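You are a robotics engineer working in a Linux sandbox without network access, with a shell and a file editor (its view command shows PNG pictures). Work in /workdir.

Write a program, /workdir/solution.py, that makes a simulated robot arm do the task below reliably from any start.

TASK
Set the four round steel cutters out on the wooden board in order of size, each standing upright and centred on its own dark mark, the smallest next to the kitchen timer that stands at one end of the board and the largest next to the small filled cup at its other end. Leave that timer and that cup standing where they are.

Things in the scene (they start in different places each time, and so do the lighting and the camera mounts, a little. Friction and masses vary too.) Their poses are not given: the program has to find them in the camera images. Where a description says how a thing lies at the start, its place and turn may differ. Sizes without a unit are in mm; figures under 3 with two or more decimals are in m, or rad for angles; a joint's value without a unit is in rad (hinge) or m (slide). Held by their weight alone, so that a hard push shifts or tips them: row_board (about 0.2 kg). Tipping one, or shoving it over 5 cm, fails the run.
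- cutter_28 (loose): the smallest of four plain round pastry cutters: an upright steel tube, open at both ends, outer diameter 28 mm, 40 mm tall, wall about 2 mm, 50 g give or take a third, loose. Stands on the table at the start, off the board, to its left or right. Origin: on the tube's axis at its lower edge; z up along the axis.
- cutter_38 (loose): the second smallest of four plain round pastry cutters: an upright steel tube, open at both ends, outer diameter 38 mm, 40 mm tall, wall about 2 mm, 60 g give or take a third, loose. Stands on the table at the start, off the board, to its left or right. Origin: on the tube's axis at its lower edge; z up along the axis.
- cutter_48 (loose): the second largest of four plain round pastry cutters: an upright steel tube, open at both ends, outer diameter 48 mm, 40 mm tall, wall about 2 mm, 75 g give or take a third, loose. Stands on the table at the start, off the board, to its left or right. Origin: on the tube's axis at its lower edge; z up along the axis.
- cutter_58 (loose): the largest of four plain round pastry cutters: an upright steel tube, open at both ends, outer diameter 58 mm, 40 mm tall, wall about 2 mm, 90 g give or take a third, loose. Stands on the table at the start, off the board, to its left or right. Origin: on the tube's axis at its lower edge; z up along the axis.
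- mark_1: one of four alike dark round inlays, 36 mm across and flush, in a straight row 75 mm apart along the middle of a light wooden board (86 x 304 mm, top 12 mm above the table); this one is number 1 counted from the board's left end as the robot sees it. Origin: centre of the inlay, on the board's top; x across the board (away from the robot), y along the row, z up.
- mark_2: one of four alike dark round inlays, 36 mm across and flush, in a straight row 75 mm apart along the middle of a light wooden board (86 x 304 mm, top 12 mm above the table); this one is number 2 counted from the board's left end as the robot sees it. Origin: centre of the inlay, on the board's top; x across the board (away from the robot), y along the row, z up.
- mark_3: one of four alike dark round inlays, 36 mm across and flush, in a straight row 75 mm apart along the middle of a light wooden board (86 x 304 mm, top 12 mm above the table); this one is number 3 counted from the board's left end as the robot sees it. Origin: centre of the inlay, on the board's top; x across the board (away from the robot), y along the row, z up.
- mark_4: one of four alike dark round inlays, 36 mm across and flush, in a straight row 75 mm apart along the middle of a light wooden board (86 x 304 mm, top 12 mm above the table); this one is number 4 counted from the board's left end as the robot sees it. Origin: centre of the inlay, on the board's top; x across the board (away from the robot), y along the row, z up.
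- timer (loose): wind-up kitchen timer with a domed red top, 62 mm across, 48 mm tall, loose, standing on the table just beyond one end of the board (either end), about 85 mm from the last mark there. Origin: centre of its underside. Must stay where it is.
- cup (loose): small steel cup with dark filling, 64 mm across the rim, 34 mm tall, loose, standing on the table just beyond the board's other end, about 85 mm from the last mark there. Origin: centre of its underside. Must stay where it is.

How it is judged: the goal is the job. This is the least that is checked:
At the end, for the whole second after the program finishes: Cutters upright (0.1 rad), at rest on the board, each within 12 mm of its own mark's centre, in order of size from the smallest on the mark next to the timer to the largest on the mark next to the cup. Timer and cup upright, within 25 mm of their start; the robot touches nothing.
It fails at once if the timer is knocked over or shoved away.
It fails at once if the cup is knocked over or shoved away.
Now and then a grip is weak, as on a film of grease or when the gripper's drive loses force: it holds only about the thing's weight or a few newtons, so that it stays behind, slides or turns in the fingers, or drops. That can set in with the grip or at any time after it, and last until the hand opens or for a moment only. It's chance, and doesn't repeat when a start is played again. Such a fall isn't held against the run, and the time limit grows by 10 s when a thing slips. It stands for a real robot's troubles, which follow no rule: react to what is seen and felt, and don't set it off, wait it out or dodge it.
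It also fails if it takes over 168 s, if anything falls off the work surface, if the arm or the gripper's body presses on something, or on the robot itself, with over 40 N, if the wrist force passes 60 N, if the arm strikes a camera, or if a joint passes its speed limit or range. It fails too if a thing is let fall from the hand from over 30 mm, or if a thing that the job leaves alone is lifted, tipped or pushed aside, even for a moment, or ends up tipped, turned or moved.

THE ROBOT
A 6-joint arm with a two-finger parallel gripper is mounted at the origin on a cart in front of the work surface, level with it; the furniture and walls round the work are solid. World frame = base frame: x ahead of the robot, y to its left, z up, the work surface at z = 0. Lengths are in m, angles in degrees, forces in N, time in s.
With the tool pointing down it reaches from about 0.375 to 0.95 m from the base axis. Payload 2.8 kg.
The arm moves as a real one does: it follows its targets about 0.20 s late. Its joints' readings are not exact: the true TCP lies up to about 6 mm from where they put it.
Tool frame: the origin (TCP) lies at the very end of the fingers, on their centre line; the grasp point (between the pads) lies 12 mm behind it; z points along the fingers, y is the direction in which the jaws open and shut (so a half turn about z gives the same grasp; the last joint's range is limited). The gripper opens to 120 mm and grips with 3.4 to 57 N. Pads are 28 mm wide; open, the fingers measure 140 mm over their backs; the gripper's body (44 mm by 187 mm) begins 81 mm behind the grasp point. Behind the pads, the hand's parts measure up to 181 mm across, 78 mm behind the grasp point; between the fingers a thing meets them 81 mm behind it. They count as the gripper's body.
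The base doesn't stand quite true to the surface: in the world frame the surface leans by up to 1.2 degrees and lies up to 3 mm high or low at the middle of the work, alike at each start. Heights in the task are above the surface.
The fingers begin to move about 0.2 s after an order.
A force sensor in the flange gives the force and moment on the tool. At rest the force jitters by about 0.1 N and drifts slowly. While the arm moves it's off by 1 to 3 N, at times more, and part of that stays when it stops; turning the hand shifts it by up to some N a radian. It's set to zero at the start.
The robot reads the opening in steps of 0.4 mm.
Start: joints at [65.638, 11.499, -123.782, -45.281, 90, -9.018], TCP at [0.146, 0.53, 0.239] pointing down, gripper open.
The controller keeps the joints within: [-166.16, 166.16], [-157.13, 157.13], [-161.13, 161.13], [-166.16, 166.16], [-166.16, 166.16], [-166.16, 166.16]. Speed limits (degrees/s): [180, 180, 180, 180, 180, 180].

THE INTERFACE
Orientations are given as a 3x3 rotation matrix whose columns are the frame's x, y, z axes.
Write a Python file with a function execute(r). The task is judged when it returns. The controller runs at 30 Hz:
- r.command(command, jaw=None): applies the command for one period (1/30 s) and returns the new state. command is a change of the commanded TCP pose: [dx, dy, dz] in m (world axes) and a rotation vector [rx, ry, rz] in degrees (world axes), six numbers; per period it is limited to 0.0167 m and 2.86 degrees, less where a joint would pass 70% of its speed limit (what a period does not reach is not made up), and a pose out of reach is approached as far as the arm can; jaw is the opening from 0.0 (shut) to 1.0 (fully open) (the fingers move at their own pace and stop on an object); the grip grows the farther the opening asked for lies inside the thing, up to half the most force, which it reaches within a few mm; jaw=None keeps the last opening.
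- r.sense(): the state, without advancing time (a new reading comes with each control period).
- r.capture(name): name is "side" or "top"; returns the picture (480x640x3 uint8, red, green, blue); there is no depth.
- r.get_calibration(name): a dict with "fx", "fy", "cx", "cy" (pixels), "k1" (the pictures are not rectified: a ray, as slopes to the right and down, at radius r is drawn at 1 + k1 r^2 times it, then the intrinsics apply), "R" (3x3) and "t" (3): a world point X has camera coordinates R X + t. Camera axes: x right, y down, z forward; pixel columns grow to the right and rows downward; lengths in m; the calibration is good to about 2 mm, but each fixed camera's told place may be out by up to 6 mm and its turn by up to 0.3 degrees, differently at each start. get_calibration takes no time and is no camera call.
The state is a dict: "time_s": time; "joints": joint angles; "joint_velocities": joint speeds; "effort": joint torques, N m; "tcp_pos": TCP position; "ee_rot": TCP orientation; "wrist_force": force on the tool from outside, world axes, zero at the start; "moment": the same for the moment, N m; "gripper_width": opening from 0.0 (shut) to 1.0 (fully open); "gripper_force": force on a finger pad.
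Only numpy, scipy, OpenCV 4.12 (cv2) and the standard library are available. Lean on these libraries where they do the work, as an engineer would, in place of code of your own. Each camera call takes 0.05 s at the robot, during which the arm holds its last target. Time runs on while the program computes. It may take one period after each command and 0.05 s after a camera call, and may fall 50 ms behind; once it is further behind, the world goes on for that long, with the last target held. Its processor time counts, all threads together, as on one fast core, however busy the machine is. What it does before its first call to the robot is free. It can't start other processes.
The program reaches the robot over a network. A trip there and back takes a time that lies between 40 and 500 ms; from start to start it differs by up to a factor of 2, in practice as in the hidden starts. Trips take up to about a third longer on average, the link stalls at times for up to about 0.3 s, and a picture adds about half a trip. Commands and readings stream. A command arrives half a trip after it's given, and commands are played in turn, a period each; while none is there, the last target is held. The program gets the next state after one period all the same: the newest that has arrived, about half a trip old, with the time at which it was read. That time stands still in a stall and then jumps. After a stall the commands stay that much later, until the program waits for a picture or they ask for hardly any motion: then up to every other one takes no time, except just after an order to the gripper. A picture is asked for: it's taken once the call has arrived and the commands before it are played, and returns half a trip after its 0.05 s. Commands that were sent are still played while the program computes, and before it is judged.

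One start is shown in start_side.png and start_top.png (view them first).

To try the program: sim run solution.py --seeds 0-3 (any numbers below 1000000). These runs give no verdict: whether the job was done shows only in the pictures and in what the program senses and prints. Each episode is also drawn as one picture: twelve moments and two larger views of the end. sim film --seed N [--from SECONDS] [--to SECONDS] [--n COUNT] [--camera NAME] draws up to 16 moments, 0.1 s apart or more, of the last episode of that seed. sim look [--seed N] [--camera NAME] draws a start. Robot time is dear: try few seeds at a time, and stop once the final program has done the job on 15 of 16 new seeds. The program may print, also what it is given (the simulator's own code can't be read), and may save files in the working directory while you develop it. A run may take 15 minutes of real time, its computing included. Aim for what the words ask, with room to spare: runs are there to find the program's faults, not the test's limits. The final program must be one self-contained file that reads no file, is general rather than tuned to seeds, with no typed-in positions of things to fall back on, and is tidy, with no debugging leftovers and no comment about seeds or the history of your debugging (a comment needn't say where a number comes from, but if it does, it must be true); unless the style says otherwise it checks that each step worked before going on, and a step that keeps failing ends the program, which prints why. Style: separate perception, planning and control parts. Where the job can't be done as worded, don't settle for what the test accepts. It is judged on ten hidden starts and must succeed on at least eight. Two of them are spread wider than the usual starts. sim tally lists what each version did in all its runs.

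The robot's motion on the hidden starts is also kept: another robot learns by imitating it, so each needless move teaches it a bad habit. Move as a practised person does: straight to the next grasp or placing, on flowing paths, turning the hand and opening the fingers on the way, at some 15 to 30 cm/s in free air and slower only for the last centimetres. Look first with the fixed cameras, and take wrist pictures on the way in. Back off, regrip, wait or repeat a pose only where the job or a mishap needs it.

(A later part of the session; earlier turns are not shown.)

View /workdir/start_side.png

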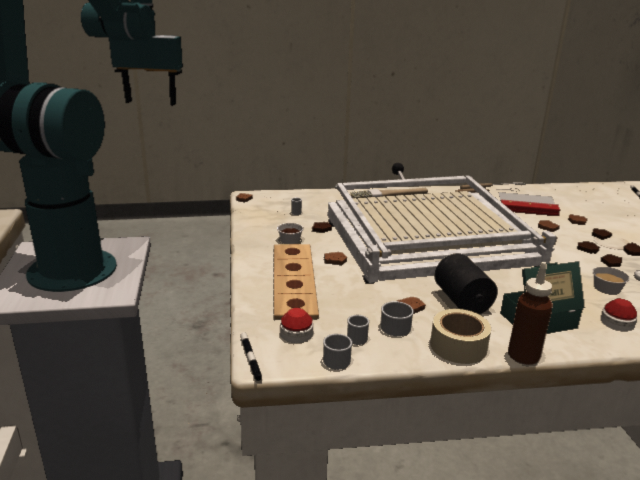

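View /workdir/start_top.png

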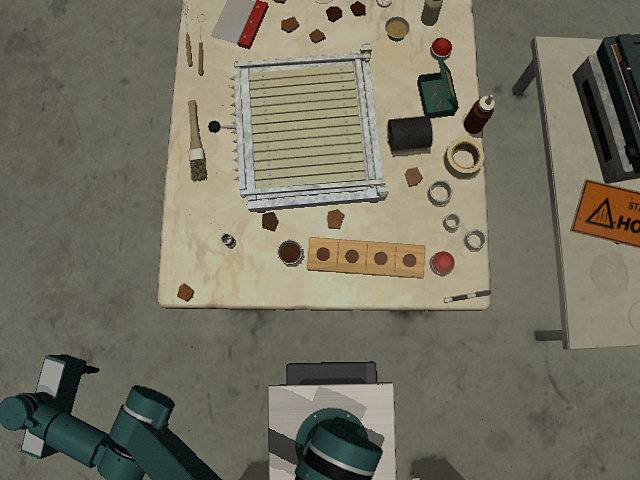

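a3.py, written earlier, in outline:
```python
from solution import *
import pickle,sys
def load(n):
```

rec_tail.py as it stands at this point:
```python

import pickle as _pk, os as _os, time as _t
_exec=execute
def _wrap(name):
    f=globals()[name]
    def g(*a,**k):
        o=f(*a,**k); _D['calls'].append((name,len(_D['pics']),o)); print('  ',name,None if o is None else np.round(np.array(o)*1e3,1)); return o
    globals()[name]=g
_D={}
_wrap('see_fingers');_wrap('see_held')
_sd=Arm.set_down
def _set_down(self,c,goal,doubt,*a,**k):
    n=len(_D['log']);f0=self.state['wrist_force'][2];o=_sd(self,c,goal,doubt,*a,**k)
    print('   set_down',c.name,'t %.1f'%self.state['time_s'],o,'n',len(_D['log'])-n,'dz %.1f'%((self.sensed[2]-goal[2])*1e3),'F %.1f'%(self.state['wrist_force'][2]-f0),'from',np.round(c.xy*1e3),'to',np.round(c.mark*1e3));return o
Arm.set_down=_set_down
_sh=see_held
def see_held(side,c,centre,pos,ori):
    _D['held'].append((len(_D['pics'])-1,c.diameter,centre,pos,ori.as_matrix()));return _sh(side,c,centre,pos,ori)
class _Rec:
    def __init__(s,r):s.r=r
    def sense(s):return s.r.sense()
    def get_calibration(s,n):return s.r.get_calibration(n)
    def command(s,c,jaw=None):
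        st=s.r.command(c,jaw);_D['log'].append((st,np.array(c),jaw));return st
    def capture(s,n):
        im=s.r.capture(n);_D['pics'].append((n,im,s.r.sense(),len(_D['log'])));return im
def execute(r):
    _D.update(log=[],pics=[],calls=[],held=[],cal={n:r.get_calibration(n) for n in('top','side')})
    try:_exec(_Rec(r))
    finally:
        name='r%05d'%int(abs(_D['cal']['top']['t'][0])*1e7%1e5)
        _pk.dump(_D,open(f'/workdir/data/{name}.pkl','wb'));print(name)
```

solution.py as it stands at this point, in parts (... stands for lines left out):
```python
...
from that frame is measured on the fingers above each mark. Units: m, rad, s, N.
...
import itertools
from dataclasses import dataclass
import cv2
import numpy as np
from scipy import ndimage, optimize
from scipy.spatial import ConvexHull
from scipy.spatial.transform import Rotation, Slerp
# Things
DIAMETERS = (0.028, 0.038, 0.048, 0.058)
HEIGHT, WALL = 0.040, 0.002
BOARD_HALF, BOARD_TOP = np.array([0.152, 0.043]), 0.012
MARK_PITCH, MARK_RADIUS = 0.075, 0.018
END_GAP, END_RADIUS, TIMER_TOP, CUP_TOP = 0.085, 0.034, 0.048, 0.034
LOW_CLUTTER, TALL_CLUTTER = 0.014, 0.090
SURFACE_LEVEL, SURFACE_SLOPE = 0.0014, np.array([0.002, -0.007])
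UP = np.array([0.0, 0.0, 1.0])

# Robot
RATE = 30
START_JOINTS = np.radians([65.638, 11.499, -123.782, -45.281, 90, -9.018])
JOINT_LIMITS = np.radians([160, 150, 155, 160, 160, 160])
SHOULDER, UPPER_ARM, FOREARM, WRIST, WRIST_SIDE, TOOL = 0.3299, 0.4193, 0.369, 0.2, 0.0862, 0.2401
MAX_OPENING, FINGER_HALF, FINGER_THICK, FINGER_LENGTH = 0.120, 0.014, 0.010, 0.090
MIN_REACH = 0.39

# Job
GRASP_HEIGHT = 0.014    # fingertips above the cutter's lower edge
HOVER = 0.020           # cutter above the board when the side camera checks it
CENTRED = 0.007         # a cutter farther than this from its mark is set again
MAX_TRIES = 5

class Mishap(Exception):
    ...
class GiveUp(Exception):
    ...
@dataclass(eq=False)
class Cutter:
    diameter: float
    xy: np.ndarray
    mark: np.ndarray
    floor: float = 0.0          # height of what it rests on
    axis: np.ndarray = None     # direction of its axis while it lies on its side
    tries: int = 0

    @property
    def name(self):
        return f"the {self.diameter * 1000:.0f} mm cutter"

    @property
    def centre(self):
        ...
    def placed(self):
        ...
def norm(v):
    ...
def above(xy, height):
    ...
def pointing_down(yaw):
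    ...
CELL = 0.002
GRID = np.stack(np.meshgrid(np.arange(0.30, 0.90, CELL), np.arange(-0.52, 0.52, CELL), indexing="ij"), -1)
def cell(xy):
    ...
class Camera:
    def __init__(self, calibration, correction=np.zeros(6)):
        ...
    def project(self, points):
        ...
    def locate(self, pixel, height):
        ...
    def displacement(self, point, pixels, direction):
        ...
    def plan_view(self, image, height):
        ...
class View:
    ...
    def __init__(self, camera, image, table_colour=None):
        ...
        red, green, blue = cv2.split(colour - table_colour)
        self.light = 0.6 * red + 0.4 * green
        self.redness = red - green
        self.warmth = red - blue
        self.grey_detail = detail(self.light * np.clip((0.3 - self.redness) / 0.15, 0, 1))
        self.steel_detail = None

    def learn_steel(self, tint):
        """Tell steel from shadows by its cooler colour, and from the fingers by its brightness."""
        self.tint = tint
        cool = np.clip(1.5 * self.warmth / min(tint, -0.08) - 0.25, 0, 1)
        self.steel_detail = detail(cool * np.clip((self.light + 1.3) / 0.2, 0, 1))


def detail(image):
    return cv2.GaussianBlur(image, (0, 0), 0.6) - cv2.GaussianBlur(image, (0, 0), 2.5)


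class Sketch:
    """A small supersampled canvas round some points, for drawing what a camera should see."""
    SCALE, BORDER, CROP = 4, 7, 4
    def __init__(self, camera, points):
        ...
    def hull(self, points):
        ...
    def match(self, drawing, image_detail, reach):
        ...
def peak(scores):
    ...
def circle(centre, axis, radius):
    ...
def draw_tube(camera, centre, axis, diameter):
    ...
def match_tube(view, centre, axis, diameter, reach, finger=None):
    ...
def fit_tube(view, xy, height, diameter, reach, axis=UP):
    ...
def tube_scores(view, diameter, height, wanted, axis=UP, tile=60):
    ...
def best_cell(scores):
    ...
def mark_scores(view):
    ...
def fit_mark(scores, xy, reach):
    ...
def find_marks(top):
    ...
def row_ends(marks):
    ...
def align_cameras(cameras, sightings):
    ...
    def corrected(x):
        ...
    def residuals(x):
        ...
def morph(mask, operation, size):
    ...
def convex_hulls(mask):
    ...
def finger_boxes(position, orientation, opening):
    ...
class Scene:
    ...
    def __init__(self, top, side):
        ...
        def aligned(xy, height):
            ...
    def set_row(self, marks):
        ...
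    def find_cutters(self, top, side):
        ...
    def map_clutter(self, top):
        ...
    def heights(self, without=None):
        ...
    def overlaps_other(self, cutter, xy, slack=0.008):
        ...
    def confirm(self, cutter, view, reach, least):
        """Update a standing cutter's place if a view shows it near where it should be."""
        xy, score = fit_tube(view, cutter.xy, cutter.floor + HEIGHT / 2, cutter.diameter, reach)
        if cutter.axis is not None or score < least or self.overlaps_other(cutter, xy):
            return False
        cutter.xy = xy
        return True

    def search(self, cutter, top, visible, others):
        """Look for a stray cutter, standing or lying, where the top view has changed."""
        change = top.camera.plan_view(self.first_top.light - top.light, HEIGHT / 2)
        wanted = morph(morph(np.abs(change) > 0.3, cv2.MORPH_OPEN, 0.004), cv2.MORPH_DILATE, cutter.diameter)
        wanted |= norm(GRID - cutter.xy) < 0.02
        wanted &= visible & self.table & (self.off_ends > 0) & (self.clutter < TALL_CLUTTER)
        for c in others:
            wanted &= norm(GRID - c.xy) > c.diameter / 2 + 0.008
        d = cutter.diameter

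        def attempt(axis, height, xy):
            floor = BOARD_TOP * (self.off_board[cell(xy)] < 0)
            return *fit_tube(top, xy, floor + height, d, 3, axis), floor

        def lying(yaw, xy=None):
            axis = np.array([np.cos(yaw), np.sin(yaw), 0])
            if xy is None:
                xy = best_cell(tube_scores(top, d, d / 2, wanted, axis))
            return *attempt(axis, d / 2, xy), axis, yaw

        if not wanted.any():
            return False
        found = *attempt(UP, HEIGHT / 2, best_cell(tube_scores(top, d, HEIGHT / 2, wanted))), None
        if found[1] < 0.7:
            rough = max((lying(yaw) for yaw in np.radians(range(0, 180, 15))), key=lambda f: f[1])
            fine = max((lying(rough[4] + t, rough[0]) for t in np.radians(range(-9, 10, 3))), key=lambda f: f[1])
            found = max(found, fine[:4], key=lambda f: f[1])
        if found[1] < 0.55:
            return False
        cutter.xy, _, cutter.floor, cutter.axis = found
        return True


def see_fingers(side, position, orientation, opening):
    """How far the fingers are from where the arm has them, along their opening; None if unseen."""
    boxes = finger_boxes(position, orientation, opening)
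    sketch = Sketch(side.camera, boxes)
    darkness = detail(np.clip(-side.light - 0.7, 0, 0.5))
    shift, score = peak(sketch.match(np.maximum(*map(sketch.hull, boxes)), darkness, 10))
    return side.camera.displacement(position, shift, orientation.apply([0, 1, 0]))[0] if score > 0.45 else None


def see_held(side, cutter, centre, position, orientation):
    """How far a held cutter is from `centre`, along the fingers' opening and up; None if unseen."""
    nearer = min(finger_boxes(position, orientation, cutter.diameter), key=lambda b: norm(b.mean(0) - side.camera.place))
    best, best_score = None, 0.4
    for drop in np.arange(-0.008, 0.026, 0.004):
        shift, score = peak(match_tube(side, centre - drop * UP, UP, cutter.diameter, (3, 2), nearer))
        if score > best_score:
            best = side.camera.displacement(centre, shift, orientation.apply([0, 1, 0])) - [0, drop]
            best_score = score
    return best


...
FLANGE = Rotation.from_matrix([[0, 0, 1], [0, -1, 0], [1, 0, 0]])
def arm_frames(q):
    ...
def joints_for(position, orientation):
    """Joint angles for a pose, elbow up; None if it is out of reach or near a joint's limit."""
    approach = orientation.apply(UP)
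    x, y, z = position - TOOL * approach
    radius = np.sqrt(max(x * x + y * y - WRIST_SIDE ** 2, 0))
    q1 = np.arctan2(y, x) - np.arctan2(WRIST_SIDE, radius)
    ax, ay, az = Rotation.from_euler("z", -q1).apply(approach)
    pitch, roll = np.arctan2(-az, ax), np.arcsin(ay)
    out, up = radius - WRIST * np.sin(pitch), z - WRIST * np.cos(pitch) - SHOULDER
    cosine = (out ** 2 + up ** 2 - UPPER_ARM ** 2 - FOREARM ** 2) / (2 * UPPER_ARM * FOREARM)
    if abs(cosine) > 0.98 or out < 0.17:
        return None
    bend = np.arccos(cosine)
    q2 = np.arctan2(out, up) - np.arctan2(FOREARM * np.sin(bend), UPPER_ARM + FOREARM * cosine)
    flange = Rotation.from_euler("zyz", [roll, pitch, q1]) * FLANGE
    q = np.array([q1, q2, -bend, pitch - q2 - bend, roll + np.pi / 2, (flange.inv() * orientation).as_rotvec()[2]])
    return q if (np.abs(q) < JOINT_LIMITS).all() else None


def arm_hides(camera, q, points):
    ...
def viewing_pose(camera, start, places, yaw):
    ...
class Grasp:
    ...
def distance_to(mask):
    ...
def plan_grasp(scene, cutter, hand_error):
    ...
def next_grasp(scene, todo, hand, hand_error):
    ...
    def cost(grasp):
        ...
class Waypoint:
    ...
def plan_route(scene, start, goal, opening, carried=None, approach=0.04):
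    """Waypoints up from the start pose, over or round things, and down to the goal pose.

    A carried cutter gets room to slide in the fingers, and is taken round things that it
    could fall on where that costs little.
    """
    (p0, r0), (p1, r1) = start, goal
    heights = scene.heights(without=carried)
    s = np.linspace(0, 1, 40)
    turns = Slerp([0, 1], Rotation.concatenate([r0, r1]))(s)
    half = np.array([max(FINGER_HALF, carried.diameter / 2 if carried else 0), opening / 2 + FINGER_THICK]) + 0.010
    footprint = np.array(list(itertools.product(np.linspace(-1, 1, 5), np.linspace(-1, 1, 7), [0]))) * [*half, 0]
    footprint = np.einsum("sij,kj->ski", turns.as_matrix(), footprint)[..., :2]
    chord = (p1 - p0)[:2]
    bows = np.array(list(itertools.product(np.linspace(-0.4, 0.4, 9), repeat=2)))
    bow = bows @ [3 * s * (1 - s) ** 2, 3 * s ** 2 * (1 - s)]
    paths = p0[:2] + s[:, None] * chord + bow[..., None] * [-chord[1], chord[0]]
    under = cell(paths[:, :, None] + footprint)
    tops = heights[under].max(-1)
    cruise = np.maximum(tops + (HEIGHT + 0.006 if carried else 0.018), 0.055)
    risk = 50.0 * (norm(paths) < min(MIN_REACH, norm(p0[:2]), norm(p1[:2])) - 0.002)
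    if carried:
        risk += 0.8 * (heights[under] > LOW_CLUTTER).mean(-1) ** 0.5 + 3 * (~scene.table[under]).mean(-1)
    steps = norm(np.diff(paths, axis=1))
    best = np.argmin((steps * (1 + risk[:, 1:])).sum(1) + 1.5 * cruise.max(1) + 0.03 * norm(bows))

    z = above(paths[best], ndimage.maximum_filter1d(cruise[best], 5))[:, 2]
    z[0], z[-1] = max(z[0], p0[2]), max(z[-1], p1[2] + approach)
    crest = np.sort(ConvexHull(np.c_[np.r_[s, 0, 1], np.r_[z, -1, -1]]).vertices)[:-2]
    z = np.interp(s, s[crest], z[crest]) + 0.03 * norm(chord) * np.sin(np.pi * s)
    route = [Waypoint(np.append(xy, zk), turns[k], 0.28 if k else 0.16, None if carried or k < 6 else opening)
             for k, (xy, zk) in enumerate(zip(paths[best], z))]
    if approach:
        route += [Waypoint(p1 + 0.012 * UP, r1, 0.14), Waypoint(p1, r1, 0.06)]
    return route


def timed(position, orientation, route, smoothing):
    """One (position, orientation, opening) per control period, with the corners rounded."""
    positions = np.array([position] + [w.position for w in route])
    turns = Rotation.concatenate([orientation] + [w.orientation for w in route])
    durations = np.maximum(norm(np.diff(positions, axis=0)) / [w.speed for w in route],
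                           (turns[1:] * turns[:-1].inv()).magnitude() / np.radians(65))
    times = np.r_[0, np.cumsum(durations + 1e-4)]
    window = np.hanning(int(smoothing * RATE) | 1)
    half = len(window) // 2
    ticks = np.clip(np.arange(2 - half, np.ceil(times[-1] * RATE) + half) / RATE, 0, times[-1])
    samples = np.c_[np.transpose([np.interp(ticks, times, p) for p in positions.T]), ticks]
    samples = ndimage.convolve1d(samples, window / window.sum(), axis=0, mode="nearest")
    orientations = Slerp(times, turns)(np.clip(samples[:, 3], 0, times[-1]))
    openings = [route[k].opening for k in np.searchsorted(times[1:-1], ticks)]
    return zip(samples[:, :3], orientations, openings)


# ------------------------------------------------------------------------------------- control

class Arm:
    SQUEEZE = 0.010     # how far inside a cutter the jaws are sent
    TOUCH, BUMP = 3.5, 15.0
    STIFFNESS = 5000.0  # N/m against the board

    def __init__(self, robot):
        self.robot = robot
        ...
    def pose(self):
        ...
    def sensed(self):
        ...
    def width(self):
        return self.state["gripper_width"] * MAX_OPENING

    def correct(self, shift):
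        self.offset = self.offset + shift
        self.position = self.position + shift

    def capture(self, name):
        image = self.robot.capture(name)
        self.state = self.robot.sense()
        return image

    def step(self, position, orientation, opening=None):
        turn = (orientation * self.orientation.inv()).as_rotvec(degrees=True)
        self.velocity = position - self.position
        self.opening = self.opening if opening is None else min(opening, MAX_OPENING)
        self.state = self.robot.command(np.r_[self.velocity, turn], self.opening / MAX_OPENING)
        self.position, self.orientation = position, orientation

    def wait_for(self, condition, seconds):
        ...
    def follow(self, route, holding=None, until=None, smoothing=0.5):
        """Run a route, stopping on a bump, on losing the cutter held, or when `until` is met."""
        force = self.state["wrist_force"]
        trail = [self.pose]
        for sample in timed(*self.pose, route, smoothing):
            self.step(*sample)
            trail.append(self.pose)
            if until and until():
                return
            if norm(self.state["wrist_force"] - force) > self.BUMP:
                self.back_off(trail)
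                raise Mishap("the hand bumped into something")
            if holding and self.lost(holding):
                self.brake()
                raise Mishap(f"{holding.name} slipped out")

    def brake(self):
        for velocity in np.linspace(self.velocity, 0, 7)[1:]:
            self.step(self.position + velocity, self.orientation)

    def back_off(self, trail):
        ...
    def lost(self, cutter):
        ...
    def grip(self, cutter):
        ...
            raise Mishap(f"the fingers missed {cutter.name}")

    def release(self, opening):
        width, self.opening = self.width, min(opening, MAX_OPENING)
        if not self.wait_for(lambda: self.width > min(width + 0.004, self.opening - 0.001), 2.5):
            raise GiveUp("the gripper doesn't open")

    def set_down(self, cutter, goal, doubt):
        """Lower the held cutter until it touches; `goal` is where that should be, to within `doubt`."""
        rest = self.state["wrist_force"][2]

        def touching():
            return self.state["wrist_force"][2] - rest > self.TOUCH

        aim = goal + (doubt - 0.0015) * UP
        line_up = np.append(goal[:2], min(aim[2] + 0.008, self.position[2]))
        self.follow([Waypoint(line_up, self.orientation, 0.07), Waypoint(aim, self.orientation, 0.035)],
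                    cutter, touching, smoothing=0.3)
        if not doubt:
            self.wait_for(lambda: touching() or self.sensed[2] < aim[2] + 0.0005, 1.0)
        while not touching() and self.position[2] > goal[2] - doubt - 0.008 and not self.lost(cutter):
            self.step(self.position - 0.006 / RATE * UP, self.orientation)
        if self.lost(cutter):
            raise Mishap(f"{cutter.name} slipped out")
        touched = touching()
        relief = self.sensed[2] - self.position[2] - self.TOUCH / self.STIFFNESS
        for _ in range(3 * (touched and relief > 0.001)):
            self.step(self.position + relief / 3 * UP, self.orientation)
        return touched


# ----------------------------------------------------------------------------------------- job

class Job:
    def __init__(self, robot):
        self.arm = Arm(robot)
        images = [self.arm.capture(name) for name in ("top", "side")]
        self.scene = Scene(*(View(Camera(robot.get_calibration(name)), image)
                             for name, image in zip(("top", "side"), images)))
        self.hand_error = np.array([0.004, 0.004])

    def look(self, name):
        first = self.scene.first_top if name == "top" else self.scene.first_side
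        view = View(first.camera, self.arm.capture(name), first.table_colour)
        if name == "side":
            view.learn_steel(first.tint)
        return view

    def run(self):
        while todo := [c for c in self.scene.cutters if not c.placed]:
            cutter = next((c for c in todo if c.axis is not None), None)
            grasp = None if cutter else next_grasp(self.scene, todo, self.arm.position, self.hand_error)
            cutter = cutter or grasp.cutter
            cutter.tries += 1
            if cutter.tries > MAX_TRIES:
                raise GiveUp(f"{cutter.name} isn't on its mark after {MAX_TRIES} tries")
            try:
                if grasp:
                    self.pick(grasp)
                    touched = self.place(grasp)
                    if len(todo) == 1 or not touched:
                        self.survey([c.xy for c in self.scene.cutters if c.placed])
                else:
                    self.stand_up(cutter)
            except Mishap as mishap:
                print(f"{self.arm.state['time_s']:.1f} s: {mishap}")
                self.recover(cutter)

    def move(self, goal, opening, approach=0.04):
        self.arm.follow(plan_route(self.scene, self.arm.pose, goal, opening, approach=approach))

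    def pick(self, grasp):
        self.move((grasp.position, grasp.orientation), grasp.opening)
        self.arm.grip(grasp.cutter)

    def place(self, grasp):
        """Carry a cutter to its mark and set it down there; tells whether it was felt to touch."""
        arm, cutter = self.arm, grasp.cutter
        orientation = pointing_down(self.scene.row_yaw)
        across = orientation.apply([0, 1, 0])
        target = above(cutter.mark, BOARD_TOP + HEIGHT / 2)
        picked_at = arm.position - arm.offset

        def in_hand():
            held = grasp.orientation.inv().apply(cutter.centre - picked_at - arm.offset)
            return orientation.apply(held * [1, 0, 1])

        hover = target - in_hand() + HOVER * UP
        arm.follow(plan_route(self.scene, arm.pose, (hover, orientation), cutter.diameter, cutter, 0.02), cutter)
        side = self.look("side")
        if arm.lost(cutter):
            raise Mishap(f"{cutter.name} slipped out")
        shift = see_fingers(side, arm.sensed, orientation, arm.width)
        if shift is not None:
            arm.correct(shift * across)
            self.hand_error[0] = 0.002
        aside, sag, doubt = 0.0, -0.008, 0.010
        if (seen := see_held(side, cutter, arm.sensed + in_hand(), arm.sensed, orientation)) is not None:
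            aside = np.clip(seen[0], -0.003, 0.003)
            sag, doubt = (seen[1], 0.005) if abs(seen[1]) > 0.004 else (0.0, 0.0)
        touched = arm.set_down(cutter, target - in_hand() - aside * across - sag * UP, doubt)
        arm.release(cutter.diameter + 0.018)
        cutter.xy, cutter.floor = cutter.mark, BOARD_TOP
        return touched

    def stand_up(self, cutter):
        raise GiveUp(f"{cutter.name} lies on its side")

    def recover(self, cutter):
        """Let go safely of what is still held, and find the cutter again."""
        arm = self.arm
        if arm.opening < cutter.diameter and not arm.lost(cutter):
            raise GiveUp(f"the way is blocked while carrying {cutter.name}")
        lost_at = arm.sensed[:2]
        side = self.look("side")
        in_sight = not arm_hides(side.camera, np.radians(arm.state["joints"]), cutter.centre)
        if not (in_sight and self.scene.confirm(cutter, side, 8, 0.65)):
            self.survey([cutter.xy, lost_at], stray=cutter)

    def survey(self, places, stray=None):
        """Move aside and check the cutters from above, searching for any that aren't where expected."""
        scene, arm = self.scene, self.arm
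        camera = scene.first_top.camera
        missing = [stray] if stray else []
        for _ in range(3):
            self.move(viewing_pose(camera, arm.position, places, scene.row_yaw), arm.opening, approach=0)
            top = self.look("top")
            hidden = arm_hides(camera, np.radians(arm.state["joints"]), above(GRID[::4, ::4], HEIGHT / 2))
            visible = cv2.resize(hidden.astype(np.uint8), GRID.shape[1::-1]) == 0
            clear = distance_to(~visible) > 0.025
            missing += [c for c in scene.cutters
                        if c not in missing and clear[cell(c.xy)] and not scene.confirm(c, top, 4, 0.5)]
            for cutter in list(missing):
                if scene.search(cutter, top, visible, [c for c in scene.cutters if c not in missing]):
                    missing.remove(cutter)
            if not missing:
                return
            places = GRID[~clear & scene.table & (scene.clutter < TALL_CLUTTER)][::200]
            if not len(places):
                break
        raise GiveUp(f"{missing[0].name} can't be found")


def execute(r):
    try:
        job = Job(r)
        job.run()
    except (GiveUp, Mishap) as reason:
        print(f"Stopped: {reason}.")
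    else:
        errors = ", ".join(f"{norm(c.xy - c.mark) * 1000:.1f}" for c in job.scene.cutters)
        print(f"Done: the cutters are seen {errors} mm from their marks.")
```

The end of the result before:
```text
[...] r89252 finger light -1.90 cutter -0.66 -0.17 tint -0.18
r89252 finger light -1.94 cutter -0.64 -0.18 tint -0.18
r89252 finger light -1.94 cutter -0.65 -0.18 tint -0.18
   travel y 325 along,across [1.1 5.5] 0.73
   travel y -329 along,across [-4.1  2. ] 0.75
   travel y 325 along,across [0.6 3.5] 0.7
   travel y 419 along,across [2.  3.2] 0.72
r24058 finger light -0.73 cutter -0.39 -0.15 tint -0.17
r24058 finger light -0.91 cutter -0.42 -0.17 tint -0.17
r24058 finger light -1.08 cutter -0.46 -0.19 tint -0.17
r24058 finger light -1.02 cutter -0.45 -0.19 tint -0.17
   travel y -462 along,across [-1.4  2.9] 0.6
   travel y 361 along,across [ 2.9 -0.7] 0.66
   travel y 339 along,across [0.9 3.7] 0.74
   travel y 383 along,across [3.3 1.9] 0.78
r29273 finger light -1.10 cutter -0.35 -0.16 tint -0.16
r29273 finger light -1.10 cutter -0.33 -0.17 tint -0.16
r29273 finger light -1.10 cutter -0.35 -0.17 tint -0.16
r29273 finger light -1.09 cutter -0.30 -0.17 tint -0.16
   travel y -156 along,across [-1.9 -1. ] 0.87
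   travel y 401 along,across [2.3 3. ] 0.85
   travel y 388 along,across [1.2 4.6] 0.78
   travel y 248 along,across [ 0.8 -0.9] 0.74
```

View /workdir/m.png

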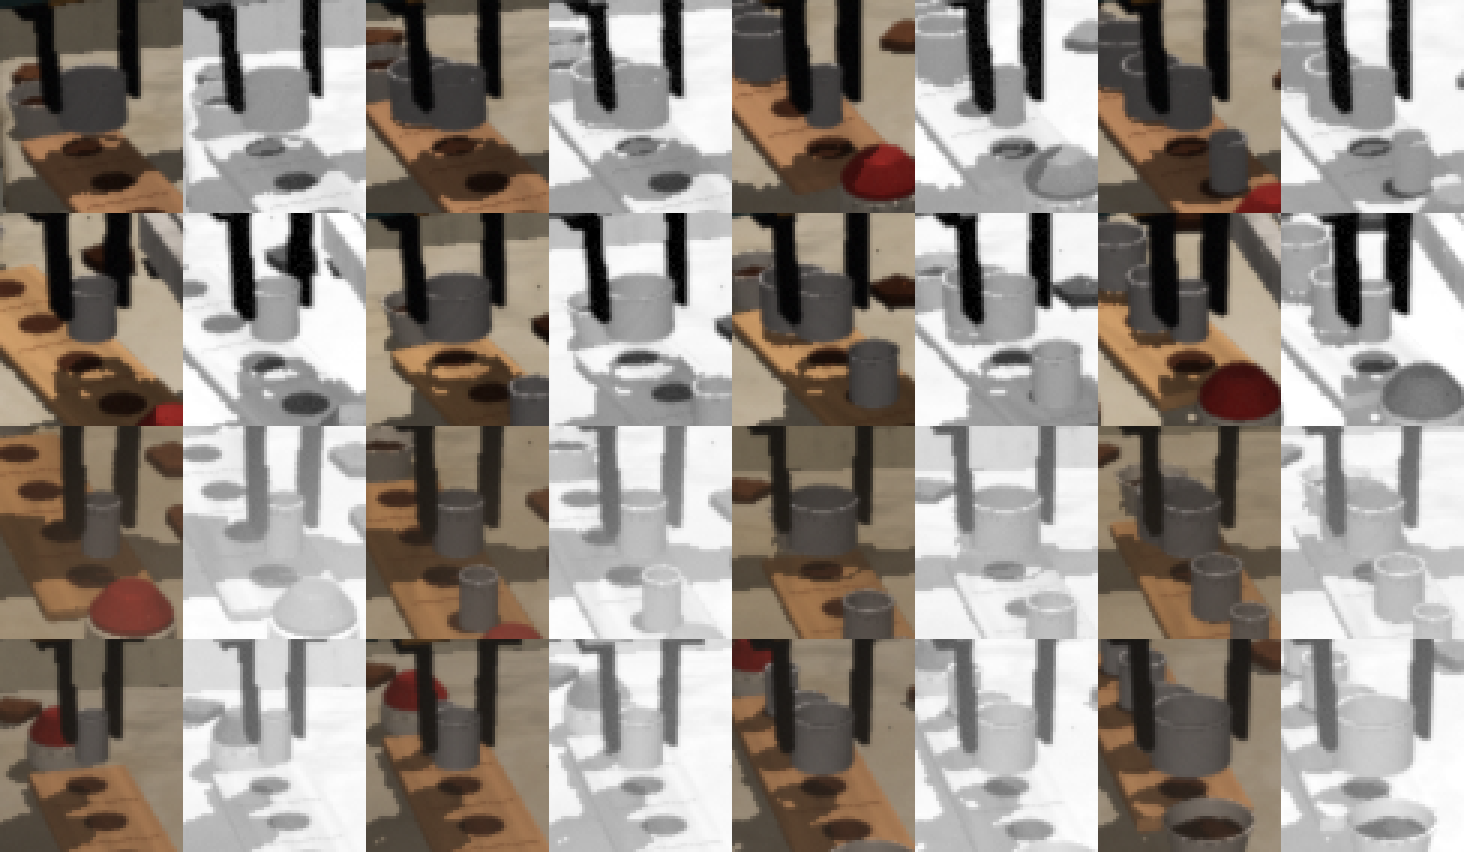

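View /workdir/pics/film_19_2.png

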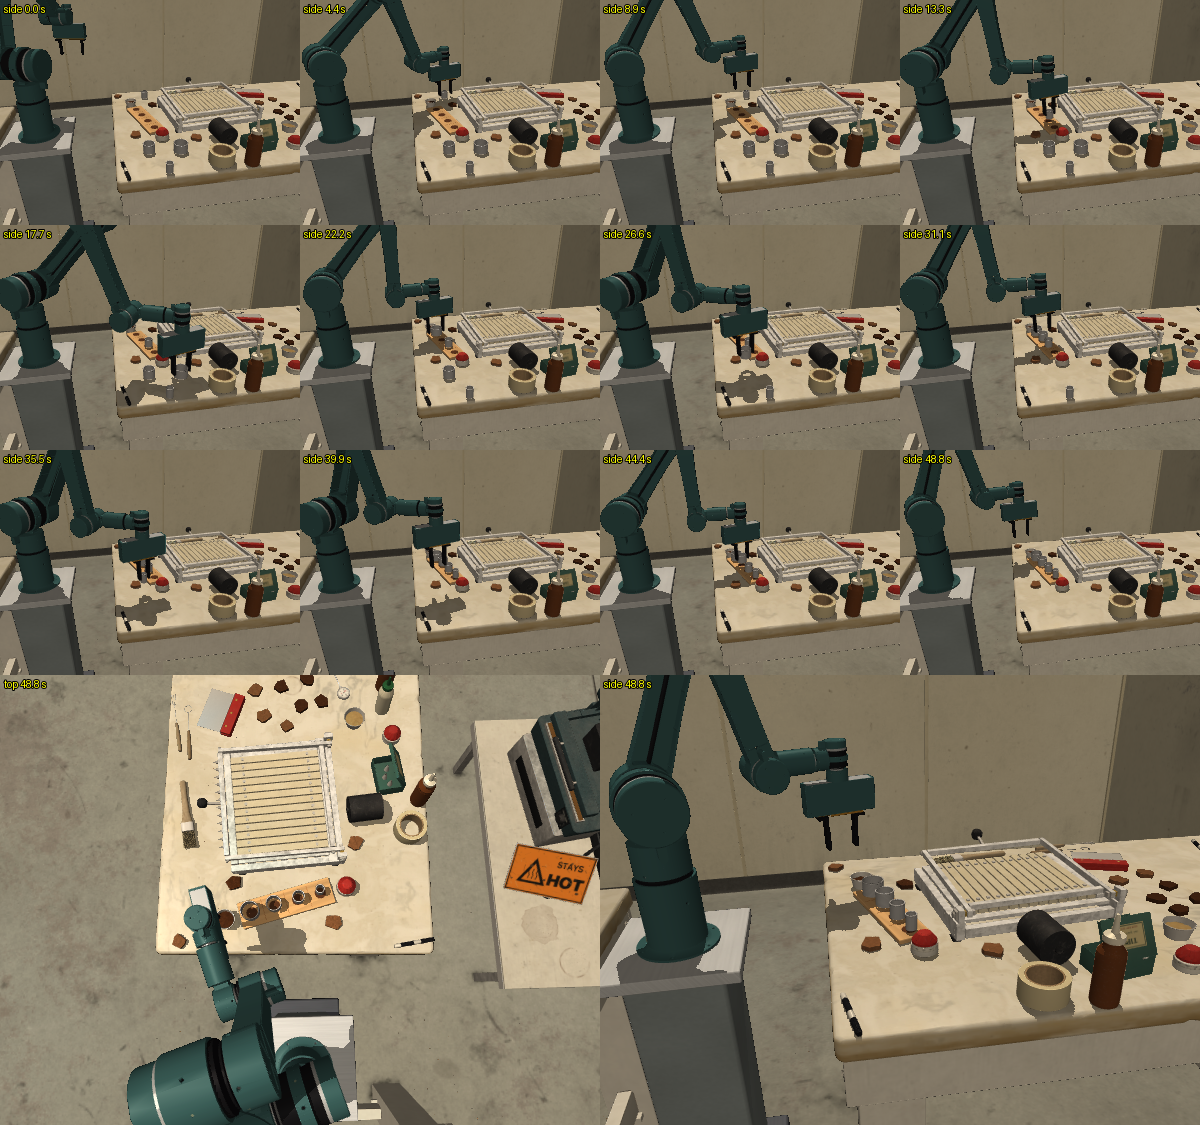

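```bash
cd /workdir; cat > e2.py <<'E'
exec(open('ed.py').read())
def between(a,b,new):
    global s
    i=s.index(a);j=s.index(b,i);s=s[:i]+new+s[j:]
rep('0.0014, np.array([0.002, -0.007])','0.0070, np.array([-0.009, -0.008])')
rep("    tries: int = 0\n","    seen: bool = True           # whether a camera has shown it since it was last handled\n    tries: int = 0\n")
between('    def learn_steel','def detail','''    def blackness(self, black):
        return np.clip((self.light / black - 0.6) / 0.3, 0, 1)

    def learn_steel(self, tint, black=None):
        """Tell steel from shadows by its cooler colour, and from black things by its brightness."""
        self.tint = tint
        cool = np.clip(1.5 * self.warmth / min(tint, -0.08) - 0.25, 0, 1)
        self.steel_detail = detail(cool * (1 - self.blackness(black or np.percentile(self.light[::4, ::4], 1))))


''')
between('def see_fingers','def see_held','''def see_fingers(side, position, orientation, opening):
    """How far the fingers are from `position` along their opening (None if unseen), and how dark."""
    boxes = finger_boxes(position, orientation, opening)
    sketch = Sketch(side.camera, boxes)
    (u, v), (width, height) = np.maximum(sketch.corner, 0), sketch.size
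    black = float(np.percentile(side.light[v:v + height, u:u + width], 8))
    shift, score = peak(sketch.match(np.maximum(*map(sketch.hull, boxes)), detail(side.blackness(black)), 10))
    return side.camera.displacement(position, shift, orientation.apply(JAW))[0] if score > 0.4 else None, black


''')
rep("shift, orientation.apply([0, 1, 0])) - [0, drop]","shift, orientation.apply(JAW)) - [0, drop]")
rep("UP = np.array([0.0, 0.0, 1.0])\n","UP = np.array([0.0, 0.0, 1.0])\n")
rep("MIN_REACH = 0.39\n","PALM = np.array([0.022, 0.094, 0.090])   # half sizes, and distance behind the fingertips\nJAW = np.array([0.0, 1.0, 0.0])\nMIN_REACH, MAX_REACH = 0.39, 0.80\n")
rep("        cutter.xy = xy\n        return True","        cutter.xy, cutter.seen = xy, True\n        return True")
rep("        cutter.xy, _, cutter.floor, cutter.axis = found\n","        cutter.xy, _, cutter.floor, cutter.axis = found\n        cutter.seen = True\n")
rep("[160, 150, 155, 160, 160, 160]","[160, 150, 155, 160, 145, 160]")
rep("return q if (np.abs(q) < JOINT_LIMITS).all() else None","return q if (np.abs(q) < JOINT_LIMITS).all() and abs(roll) < np.radians(56) else None")
rep("[160, 150, 155, 160, 145, 160]","[160, 150, 155, 160, 160, 160]")
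rep("np.radians(65)","np.radians(60)")
rep('''def timed(''','''def hand_fits(heights, position, orientation, opening):
    """Whether a tilted hand can take a pose with its fingers, palm and wrist clear of everything."""
    q = joints_for(position, orientation)
    if q is None:
        return False
    wrist, head = arm_frames(q)[0][2:4]
    balls = np.vstack([np.linspace(wrist, head, 5), np.linspace(head, position, 5)[:3]])
    if (norm(balls[:, :2]) > MAX_REACH).any():
        return False
    rings = np.vstack([circle(ball - 0.05 * UP, UP, 0.05)[::4] for ball in balls])
    palm = np.array(list(itertools.product((-1, 1), np.linspace(-1, 1, 11), (-1, -1.4, -1.8)))) * PALM
    body = np.vstack([rings, position + orientation.apply(palm)])
    fingers = np.vstack([np.linspace(box[::2], box[1::2], 4).reshape(-1, 3)
                         for box in finger_boxes(position, orientation, opening)])
    return all((points[:, 2] > above(points, heights[cell(points)] + margin)[:, 2]).all()
               for points, margin in ((body, 0.015), (fingers, 0.002)))


def swing(start, goal, height):
    """Waypoints from one tilted pose to another, turning at a height; None if a joint forbids it."""
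    (p0, r0), (p1, r1) = start, goal
    s = np.linspace(0, 1, 12)
    route = [Waypoint(above(p0 + k * (p1 - p0), height), turn, 0.2)
             for k, turn in zip(s, Slerp([0, 1], Rotation.concatenate([r0, r1]))(s))]
    q = [joints_for(w.position, w.orientation) for w in route]
    if any(joints is None for joints in q) or np.abs(np.diff(q, axis=0)).max() > 1:
        return None
    return route + [Waypoint(p1, r1, 0.14)]


def plan_stand_up(scene, cutter, start, opening):
    """For a lying cutter: grasp it with the hand tilted one way, set it down with it tilted the other.

    Returns the route in, the grasp pose, the route across, the release pose, and the new place.
    """
    heights = scene.heights(without=cutter)
    room = distance_to((heights > 0) | ~scene.table | (np.abs(norm(GRID) - 0.58) > 0.13))
    spots = GRID[::10, ::10][room[::10, ::10] > cutter.diameter / 2 + 0.03]
    spots = spots[np.argsort(norm(spots - cutter.xy))][:60:5]
    heights = cv2.dilate(heights, np.ones((7, 7)))
    options = []
    for top_end, tilt, flip in itertools.product((cutter.axis, -cutter.axis), np.radians([45, 35, 55]), (1, -1)):
        approach = -np.cos(tilt) * UP - np.sin(tilt) * top_end
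        jaw = flip * np.cross(UP, top_end)
        taking = Rotation.from_matrix(np.transpose([np.cross(jaw, approach), jaw, approach]))
        tip = above(cutter.xy, cutter.floor + max(cutter.diameter / 2, FINGER_HALF * np.sin(tilt) + 0.004))
        if hand_fits(heights, tip, taking, opening):
            upright = Rotation.from_rotvec(np.pi / 2 * np.cross(top_end, UP)) * taking
            for yaw, spot in itertools.product(np.radians(range(-180, 180, 30)), spots):
                leaving = Rotation.from_euler("z", yaw) * upright
                cost = (start[1].inv() * taking).magnitude() + abs(yaw) + 10 * norm(spot - cutter.xy)
                options.append((cost, tip, taking, spot, leaving))
    for _, tip, taking, spot, leaving in sorted(options, key=lambda option: option[0]):
        release = above(spot, HEIGHT / 2) + (leaving * taking.inv()).apply(tip - cutter.centre)
        if hand_fits(heights, release, leaving, opening):
            way_in = swing(start, (tip + 0.008 * UP, taking), SWING_HEIGHT)
            across = swing((tip, taking), (release + HOVER * UP, leaving), SWING_HEIGHT)
            out = swing((release, leaving), (above(spot, SWING_HEIGHT), pointing_down(scene.row_yaw)), SWING_HEIGHT)
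            if way_in and across and out:
                return way_in, tip, across, release, out, spot
    raise GiveUp(f"{cutter.name} lies on its side where the hand can't stand it up")


def timed(''')
rep("    Returns the route in, the grasp pose, the route across, the release pose, and the new place.\n","    Returns the route in, the grasp position, the route across, the release position, the route out\n    and the cutter's new place.\n")
rep("CENTRED = ","SWING_HEIGHT = 0.12     # fingertips above the table while the hand changes its tilt\nCENTRED = ")
rep('''        if approach:
        route +=''' if 0 else '''        route += [Waypoint(p1 + 0.012 * UP, r1, 0.14), Waypoint(p1, r1, 0.06)]''','''        route += [Waypoint(p1 + 0.012 * UP, r1, 0.14), Waypoint(p1, r1, 0.04 if carried else 0.06)]''')
between('    def capture','    def step','''    def capture(self, name):
        """A picture, and where the hand was as it was taken."""
        image = self.robot.capture(name)
        self.state = self.robot.sense()
        joints = self.state["joints"] - self.PICTURE_AGE * self.state["joint_velocities"]
        return image, arm_frames(np.radians(joints))[0][-1] + self.offset

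''')
rep("    STIFFNESS = 5000.0  # N/m against the board\n","    STIFFNESS = 5000.0  # N/m against the board\n    CREEP = 0.007\n    PICTURE_AGE = 0.06\n")
between('    def set_down','# ----------------------------------------------------------------------------------------- job','''    def lower(self, goal, floor, holding=None, doubt=0.0):
        """Go down until something is touched, then ease off; tells whether anything was.

        The touch is expected at `goal`, or up to `doubt` higher. The hand stays above `floor`.
        """
        rest = self.state["wrist_force"][2]

        def touching():
            return self.state["wrist_force"][2] - rest > self.TOUCH

        aim = np.append(goal[:2], min(goal[2] + doubt, self.position[2]))
        line_up = np.append(goal[:2], min(aim[2] + 0.003, self.position[2]))
        self.follow([Waypoint(line_up, self.orientation, 0.07), Waypoint(aim, self.orientation, 0.015)],
                    holding, touching, smoothing=0.3)
        if not doubt:
            self.wait_for(lambda: touching() or self.sensed[2] < aim[2] + 0.0008, 1.0)
        while not touching() and self.position[2] > floor:
            self.step(self.position - self.CREEP / RATE * UP, self.orientation)
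            self.check_hold(holding)
        touched = self.wait_for(touching, 0.4)
        relief = self.sensed[2] - self.position[2] - self.TOUCH / self.STIFFNESS
        if touched and relief > 0.001:
            for _ in range(3):
                self.step(self.position + relief / 3 * UP, self.orientation)
        return touched


''')
rep('''            if holding and self.lost(holding):
                self.brake()
                raise Mishap(f"{holding.name} slipped out")

    def brake(self):
        for velocity in np.linspace(self.velocity, 0, 7)[1:]:
            self.step(self.position + velocity, self.orientation)
''','''            self.check_hold(holding)

    def check_hold(self, cutter):
        if cutter and self.lost(cutter):
            for velocity in np.linspace(self.velocity, 0, 7)[1:]:
                self.step(self.position + velocity, self.orientation)
            raise Mishap(f"{cutter.name} slipped out")
''')
between('class Job:','def execute','''class Job:
    def __init__(self, robot):
        self.arm = Arm(robot)
        images = {name: self.arm.capture(name)[0] for name in ("top", "side")}
        self.scene = Scene(*(View(Camera(robot.get_calibration(name)), image) for name, image in images.items()))
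        self.hand_error = np.array([0.004, 0.004])  # how well the hand's x and y are known
        self.stray = None

    def look(self, name):
        first = self.scene.first_top if name == "top" else self.scene.first_side
        image, hand = self.arm.capture(name)
        return View(first.camera, image, first.table_colour), hand

    def run(self):
        cutters = self.scene.cutters
        while not all(c.placed and c.seen for c in cutters):
            todo = [c for c in cutters if not c.placed]
            lying = [c for c in todo if c.axis is not None]
            if lying:
                self.attempt(lying[0], self.stand_up, lying[0])
            elif todo:
                grasp = next_grasp(self.scene, todo, self.arm.position, self.hand_error)
                self.attempt(grasp.cutter, self.set_on_mark, grasp)
            else:
                self.survey(cutters)

    def attempt(self, cutter, action, argument):
        cutter.tries += 1
        if cutter.tries > MAX_TRIES:
            raise GiveUp(f"{cutter.name} isn't on its mark after {MAX_TRIES} tries")
        cutter.seen = False
        try:
            action(argument)
        except Mishap as mishap:
            print(f"{self.arm.state['time_s']:.1f} s: {mishap}")
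            self.recover(cutter)

    def move(self, goal, opening, approach=0.04):
        self.arm.follow(plan_route(self.scene, self.arm.pose, goal, opening, approach=approach))

    def set_on_mark(self, grasp):
        arm, cutter = self.arm, grasp.cutter
        self.move((grasp.position, grasp.orientation), grasp.opening)
        arm.grip(cutter)

        orientation = pointing_down(self.scene.row_yaw)
        across = orientation.apply(JAW)
        target = above(cutter.mark, BOARD_TOP + HEIGHT / 2)
        picked_at = arm.position - arm.offset

        def in_hand():
            """The jaws centre the cutter between them; the rest of the hand's error stays in the grip."""
            held = grasp.orientation.inv().apply(cutter.centre - picked_at - arm.offset)
            return orientation.apply(held * (1 - JAW))

        hover = target - in_hand() + HOVER * UP
        arm.follow(plan_route(self.scene, arm.pose, (hover, orientation), cutter.diameter, cutter, 0.02), cutter)
        side, hand = self.look("side")
        arm.check_hold(cutter)
        shift, black = see_fingers(side, hand, orientation, arm.width)
        if shift is not None:
            arm.correct(shift * across)
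            hand = hand + shift * across
            self.hand_error[0] = 0.002
        side.learn_steel(self.scene.first_side.tint, black)
        seen = see_held(side, cutter, hand + in_hand(), hand, orientation)

        goal = target - in_hand()
        floor = goal[2] - GRASP_HEIGHT + 0.002
        if seen is None:
            doubt = 0.015
        else:
            goal = goal - np.clip(seen[0], -0.003, 0.003) * across
            doubt = 0.004 - seen[1] if seen[1] < -0.003 else 0.0
        touched = arm.lower(goal, floor, cutter, doubt)
        arm.release(cutter.diameter + 0.018)
        cutter.xy, cutter.floor = cutter.mark, BOARD_TOP
        if not touched:
            raise Mishap(f"{cutter.name} wasn't felt to touch the board")

    def stand_up(self, cutter):
        arm = self.arm
        opening = cutter.diameter + 0.026
        way_in, tip, across, release, out, spot = plan_stand_up(self.scene, cutter, arm.pose, opening)
        way_in[3].opening = opening
        arm.follow(way_in)
        if arm.lower(tip, tip[2], doubt=0.005):
            arm.follow([Waypoint(arm.position + 0.002 * UP, arm.orientation, 0.02)], smoothing=0.2)
        arm.grip(cutter)
        arm.follow(across, cutter)
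        arm.lower(release, release[2] - 0.012, cutter, doubt=0.008)
        arm.release(opening)
        cutter.xy, cutter.floor, cutter.axis = spot, 0.0, None
        arm.follow(out)
        self.find_again(cutter, spot)

    def recover(self, cutter):
        arm = self.arm
        if arm.state["gripper_force"] > 1 and abs(arm.width - cutter.diameter) < 0.004:
            raise GiveUp(f"the way is blocked while carrying {cutter.name}")
        where = arm.sensed[:2]
        if arm.orientation.apply(UP)[2] > -0.99:
            level = above(arm.position, SWING_HEIGHT), pointing_down(self.scene.row_yaw)
            if not (route := swing(arm.pose, level, SWING_HEIGHT)):
                raise GiveUp("the hand can't be brought upright")
            arm.follow(route)
        self.find_again(cutter, where)

    def find_again(self, cutter, where):
        """Find a cutter that is at its old place or near `where`; move aside only if needed."""
        camera, q = self.scene.first_side.camera, joints_for(*self.arm.pose)
        if q is not None and not arm_hides(camera, q, cutter.centre):
            side, _ = self.look("side")
            side.learn_steel(self.scene.first_side.tint)
            if self.scene.confirm(cutter, side, 8, 0.7):
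                return
        self.survey([cutter], [where])

    def survey(self, wanted, places=()):
        """Move aside and check the cutters from above, searching for any that aren't where expected."""
        scene, arm = self.scene, self.arm
        camera = scene.first_top.camera
        places = [*places, *(c.xy for c in wanted)]
        missing = list(wanted)
        for _ in range(3):
            self.move(viewing_pose(camera, arm.position, places, scene.row_yaw), arm.opening, approach=0)
            top, _ = self.look("top")
            hidden = arm_hides(camera, np.radians(arm.state["joints"]), above(GRID[::4, ::4], HEIGHT / 2))
            visible = cv2.resize(hidden.astype(np.uint8), GRID.shape[1::-1]) == 0
            clear = distance_to(~visible) > 0.025
            missing = [c for c in scene.cutters
                       if (c in missing or clear[cell(c.xy)]) and not scene.confirm(c, top, 4, 0.5)]
            for cutter in list(missing):
                if scene.search(cutter, top, visible, [c for c in scene.cutters if c not in missing]):
                    missing.remove(cutter)
            if not missing:
                return
            places = GRID[::25, ::25][(~clear & scene.table & (scene.clutter < TALL_CLUTTER))[::25, ::25]]
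            if not len(places):
                break
        raise GiveUp(f"{missing[0].name} can't be found")


''')
rep("        self.stray = None\n","")
open('solution.py','w').write(s)

s=open('rec_tail.py').read()
rep("np.round(np.array(o)*1e3,1)","(np.round(np.array(o)*1e3,1) if o[0] is not None else o)")
between('_sd=Arm.set_down','_sh=see_held','''_sd=Arm.lower
def _lower(self,goal,floor,c=None,doubt=0.):
    n=len(_D['log']);f0=self.state['wrist_force'][2];o=_sd(self,goal,floor,c,doubt)
    print('   lower',c and (c.name,np.round(c.xy*1e3),np.round(c.mark*1e3)),'t %.1f'%self.state['time_s'],o,'doubt %.1f'%(doubt*1e3),'n',len(_D['log'])-n,'dz %.1f'%((self.sensed[2]-goal[2])*1e3),'F %.1f'%(self.state['wrist_force'][2]-f0));return o
Arm.lower=_lower
''')
open('rec_tail.py','w').write(s)
E
python3 e2.py; cat > t4.py <<'E'
from a3 import *
import solution,time
rows=[]
for n in sys.argv[1:]:
    d=load(n);p=d['pics'];T,S=View(Camera(d['cal']['top']),p[0][1]),View(Camera(d['cal']['side']),p[1][1]);sc=Scene(T,S);t=[]
    for k,D,c,pos,R in d['held']:
        R=Rotation.from_matrix(R);st=p[k][2];t0=time.process_time();v=View(S.camera,p[k][1],S.table_colour)
        hand=arm_frames(np.radians(st['joints']-.06*st['joint_velocities']))[0][-1]
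        f,b=see_fingers(v,hand,R,st['gripper_width']*.12);v.learn_steel(S.tint,b);hand=hand+f*R.apply(JAW)
        o=see_held(v,Cutter(D,0,0),hand+c-pos,hand,R);t0=time.process_time()-t0
        sc_=peak(match_tube(v,hand+c-pos,UP,D,4,min(finger_boxes(hand,R,D),key=lambda b:norm(b.mean(0)-S.camera.place))))[1]
        print(n,D,'%.1f %.2f'%(f*1e3,b),None if o is None else o*1e3,'%.2f'%sc_,(st['tcp_pos']-d['cmd'][p[k][3]-1])*1e3,'%.2fs'%t0)
    v=View(T.camera,p[-1][1],T.table_colour);c0=np.round(T.camera.project(above(sc.marks.mean(0),.03)))
    f=lambda a:cv2.resize(cv2.getRectSubPix(a,(141,61),tuple(c0)),None,fx=5,fy=5,interpolation=0)
    im=np.ascontiguousarray(f(p[-1][1])[...,::-1]);u=pointing_down(sc.row_yaw).as_matrix()[:2,:2];o=[]
    for c in sc.cutters:
        xy,s=fit_tube(v,c.mark,.032,c.diameter,5);o.append(((xy-c.mark)@u*1e3,round(s,2)))
        for q in (T.camera.project(circle(above(xy,.052),UP,c.diameter/2-.001))[::4]-c0+[70.5,30.5])*5:cv2.circle(im,tuple(q.astype(int)),1,(0,255,0),-1)
    print('   ',o)
    rows.append(np.hstack([im,np.repeat(np.clip(f(v.grey_detail)*400+128,0,255).astype(np.uint8)[...,None],3,2)]))
cv2.imwrite('m.png',np.vstack(rows))
E
OMP_NUM_THREADS=1 python3 t4.py r44723 r89252 r24058 r29273
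```

View /workdir/m.png

```text
r44723 0.058 7.9 -1.88 [-1.4  2.7] 0.65 [1.4 0.4 1.3] 0.05s
r44723 0.048 8.6 -1.90 [-1.6  4.4] 0.60 [ 2.  -1.2  1.7] 0.05s
r44723 0.028 4.7 -1.92 [-1.   4.8] 0.66 [ 0.1 -1.   1.3] 0.04s
r44723 0.038 6.7 -1.92 [-1.6  3.1] 0.59 [ 0.9 -0.5  1.3] 0.05s
    [(array([-0.1,  3.7]), 0.75), (array([-0.7,  1. ]), 0.75), (array([0.1, 0.2]), 0.64), (array([-0.9,  0.2]), 0.65)]
r89252 0.038 8.5 -1.96 [-0.6  3. ] 0.59 [0.5 0.7 0.9] 0.04s
r89252 0.058 9.6 -1.95 [-1.6  5.2] 0.67 [ 1.2 -0.3  1.2] 0.04s
r89252 0.048 6.3 -1.95 [-1.7  6.9] 0.61 [-0.2 -0.8  0.9] 0.04s
r89252 0.028 5.5 -1.97 [-0.9  3.8] 0.60 [-1.  -0.6  0.4] 0.04s
r89252 0.048 7.7 -1.96 [-0.8  5.2] 0.61 [0.1 0.5 1. ] 0.04s
    [(array([1. , 5.5]), 0.73), (array([-4.1,  2. ]), 0.75), (array([0.6, 3.5]), 0.7), (array([2. , 3.2]), 0.71)]
r24058 0.028 4.2 -0.97 [-0.   1.3] 0.68 [0.4 0.3 0.7] 0.04s
r24058 0.038 6.6 -1.04 [-0.4  3.8] 0.72 [ 1.1 -0.8  1.3] 0.04s
r24058 0.058 6.7 -1.10 [-0.9  5.5] 0.71 [ 0.6 -0.2  0.6] 0.04s
r24058 0.048 3.2 -1.09 [-0.8  5.7] 0.51 [ 0.2 -0.9  1.1] 0.04s
    [(array([-1.4,  2.9]), 0.6), (array([ 2.9, -0.7]), 0.66), (array([0.9, 3.7]), 0.74), (array([3.3, 1.9]), 0.78)]
r29273 0.028 2.0 -1.13 [-0.6  2.1] 0.73 [1.3 0.3 1.8] 0.05s
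r29273 0.038 0.0 -1.13 [-1.  4.] 0.68 [-0.  -0.6  0.4] 0.04s
r29273 0.048 0.4 -1.12 [-1.4  3.2] 0.61 [-0.9 -0.8  0.5] 0.04s
r29273 0.058 3.5 -1.12 [-0.7  3.5] 0.62 [ 1.1 -1.1  1.4] 0.04s
    [(array([-1.9, -1. ]), 0.87), (array([2.3, 3. ]), 0.85), (array([1.2, 4.6]), 0.78), (array([ 0.8, -0.9]), 0.74)]
```

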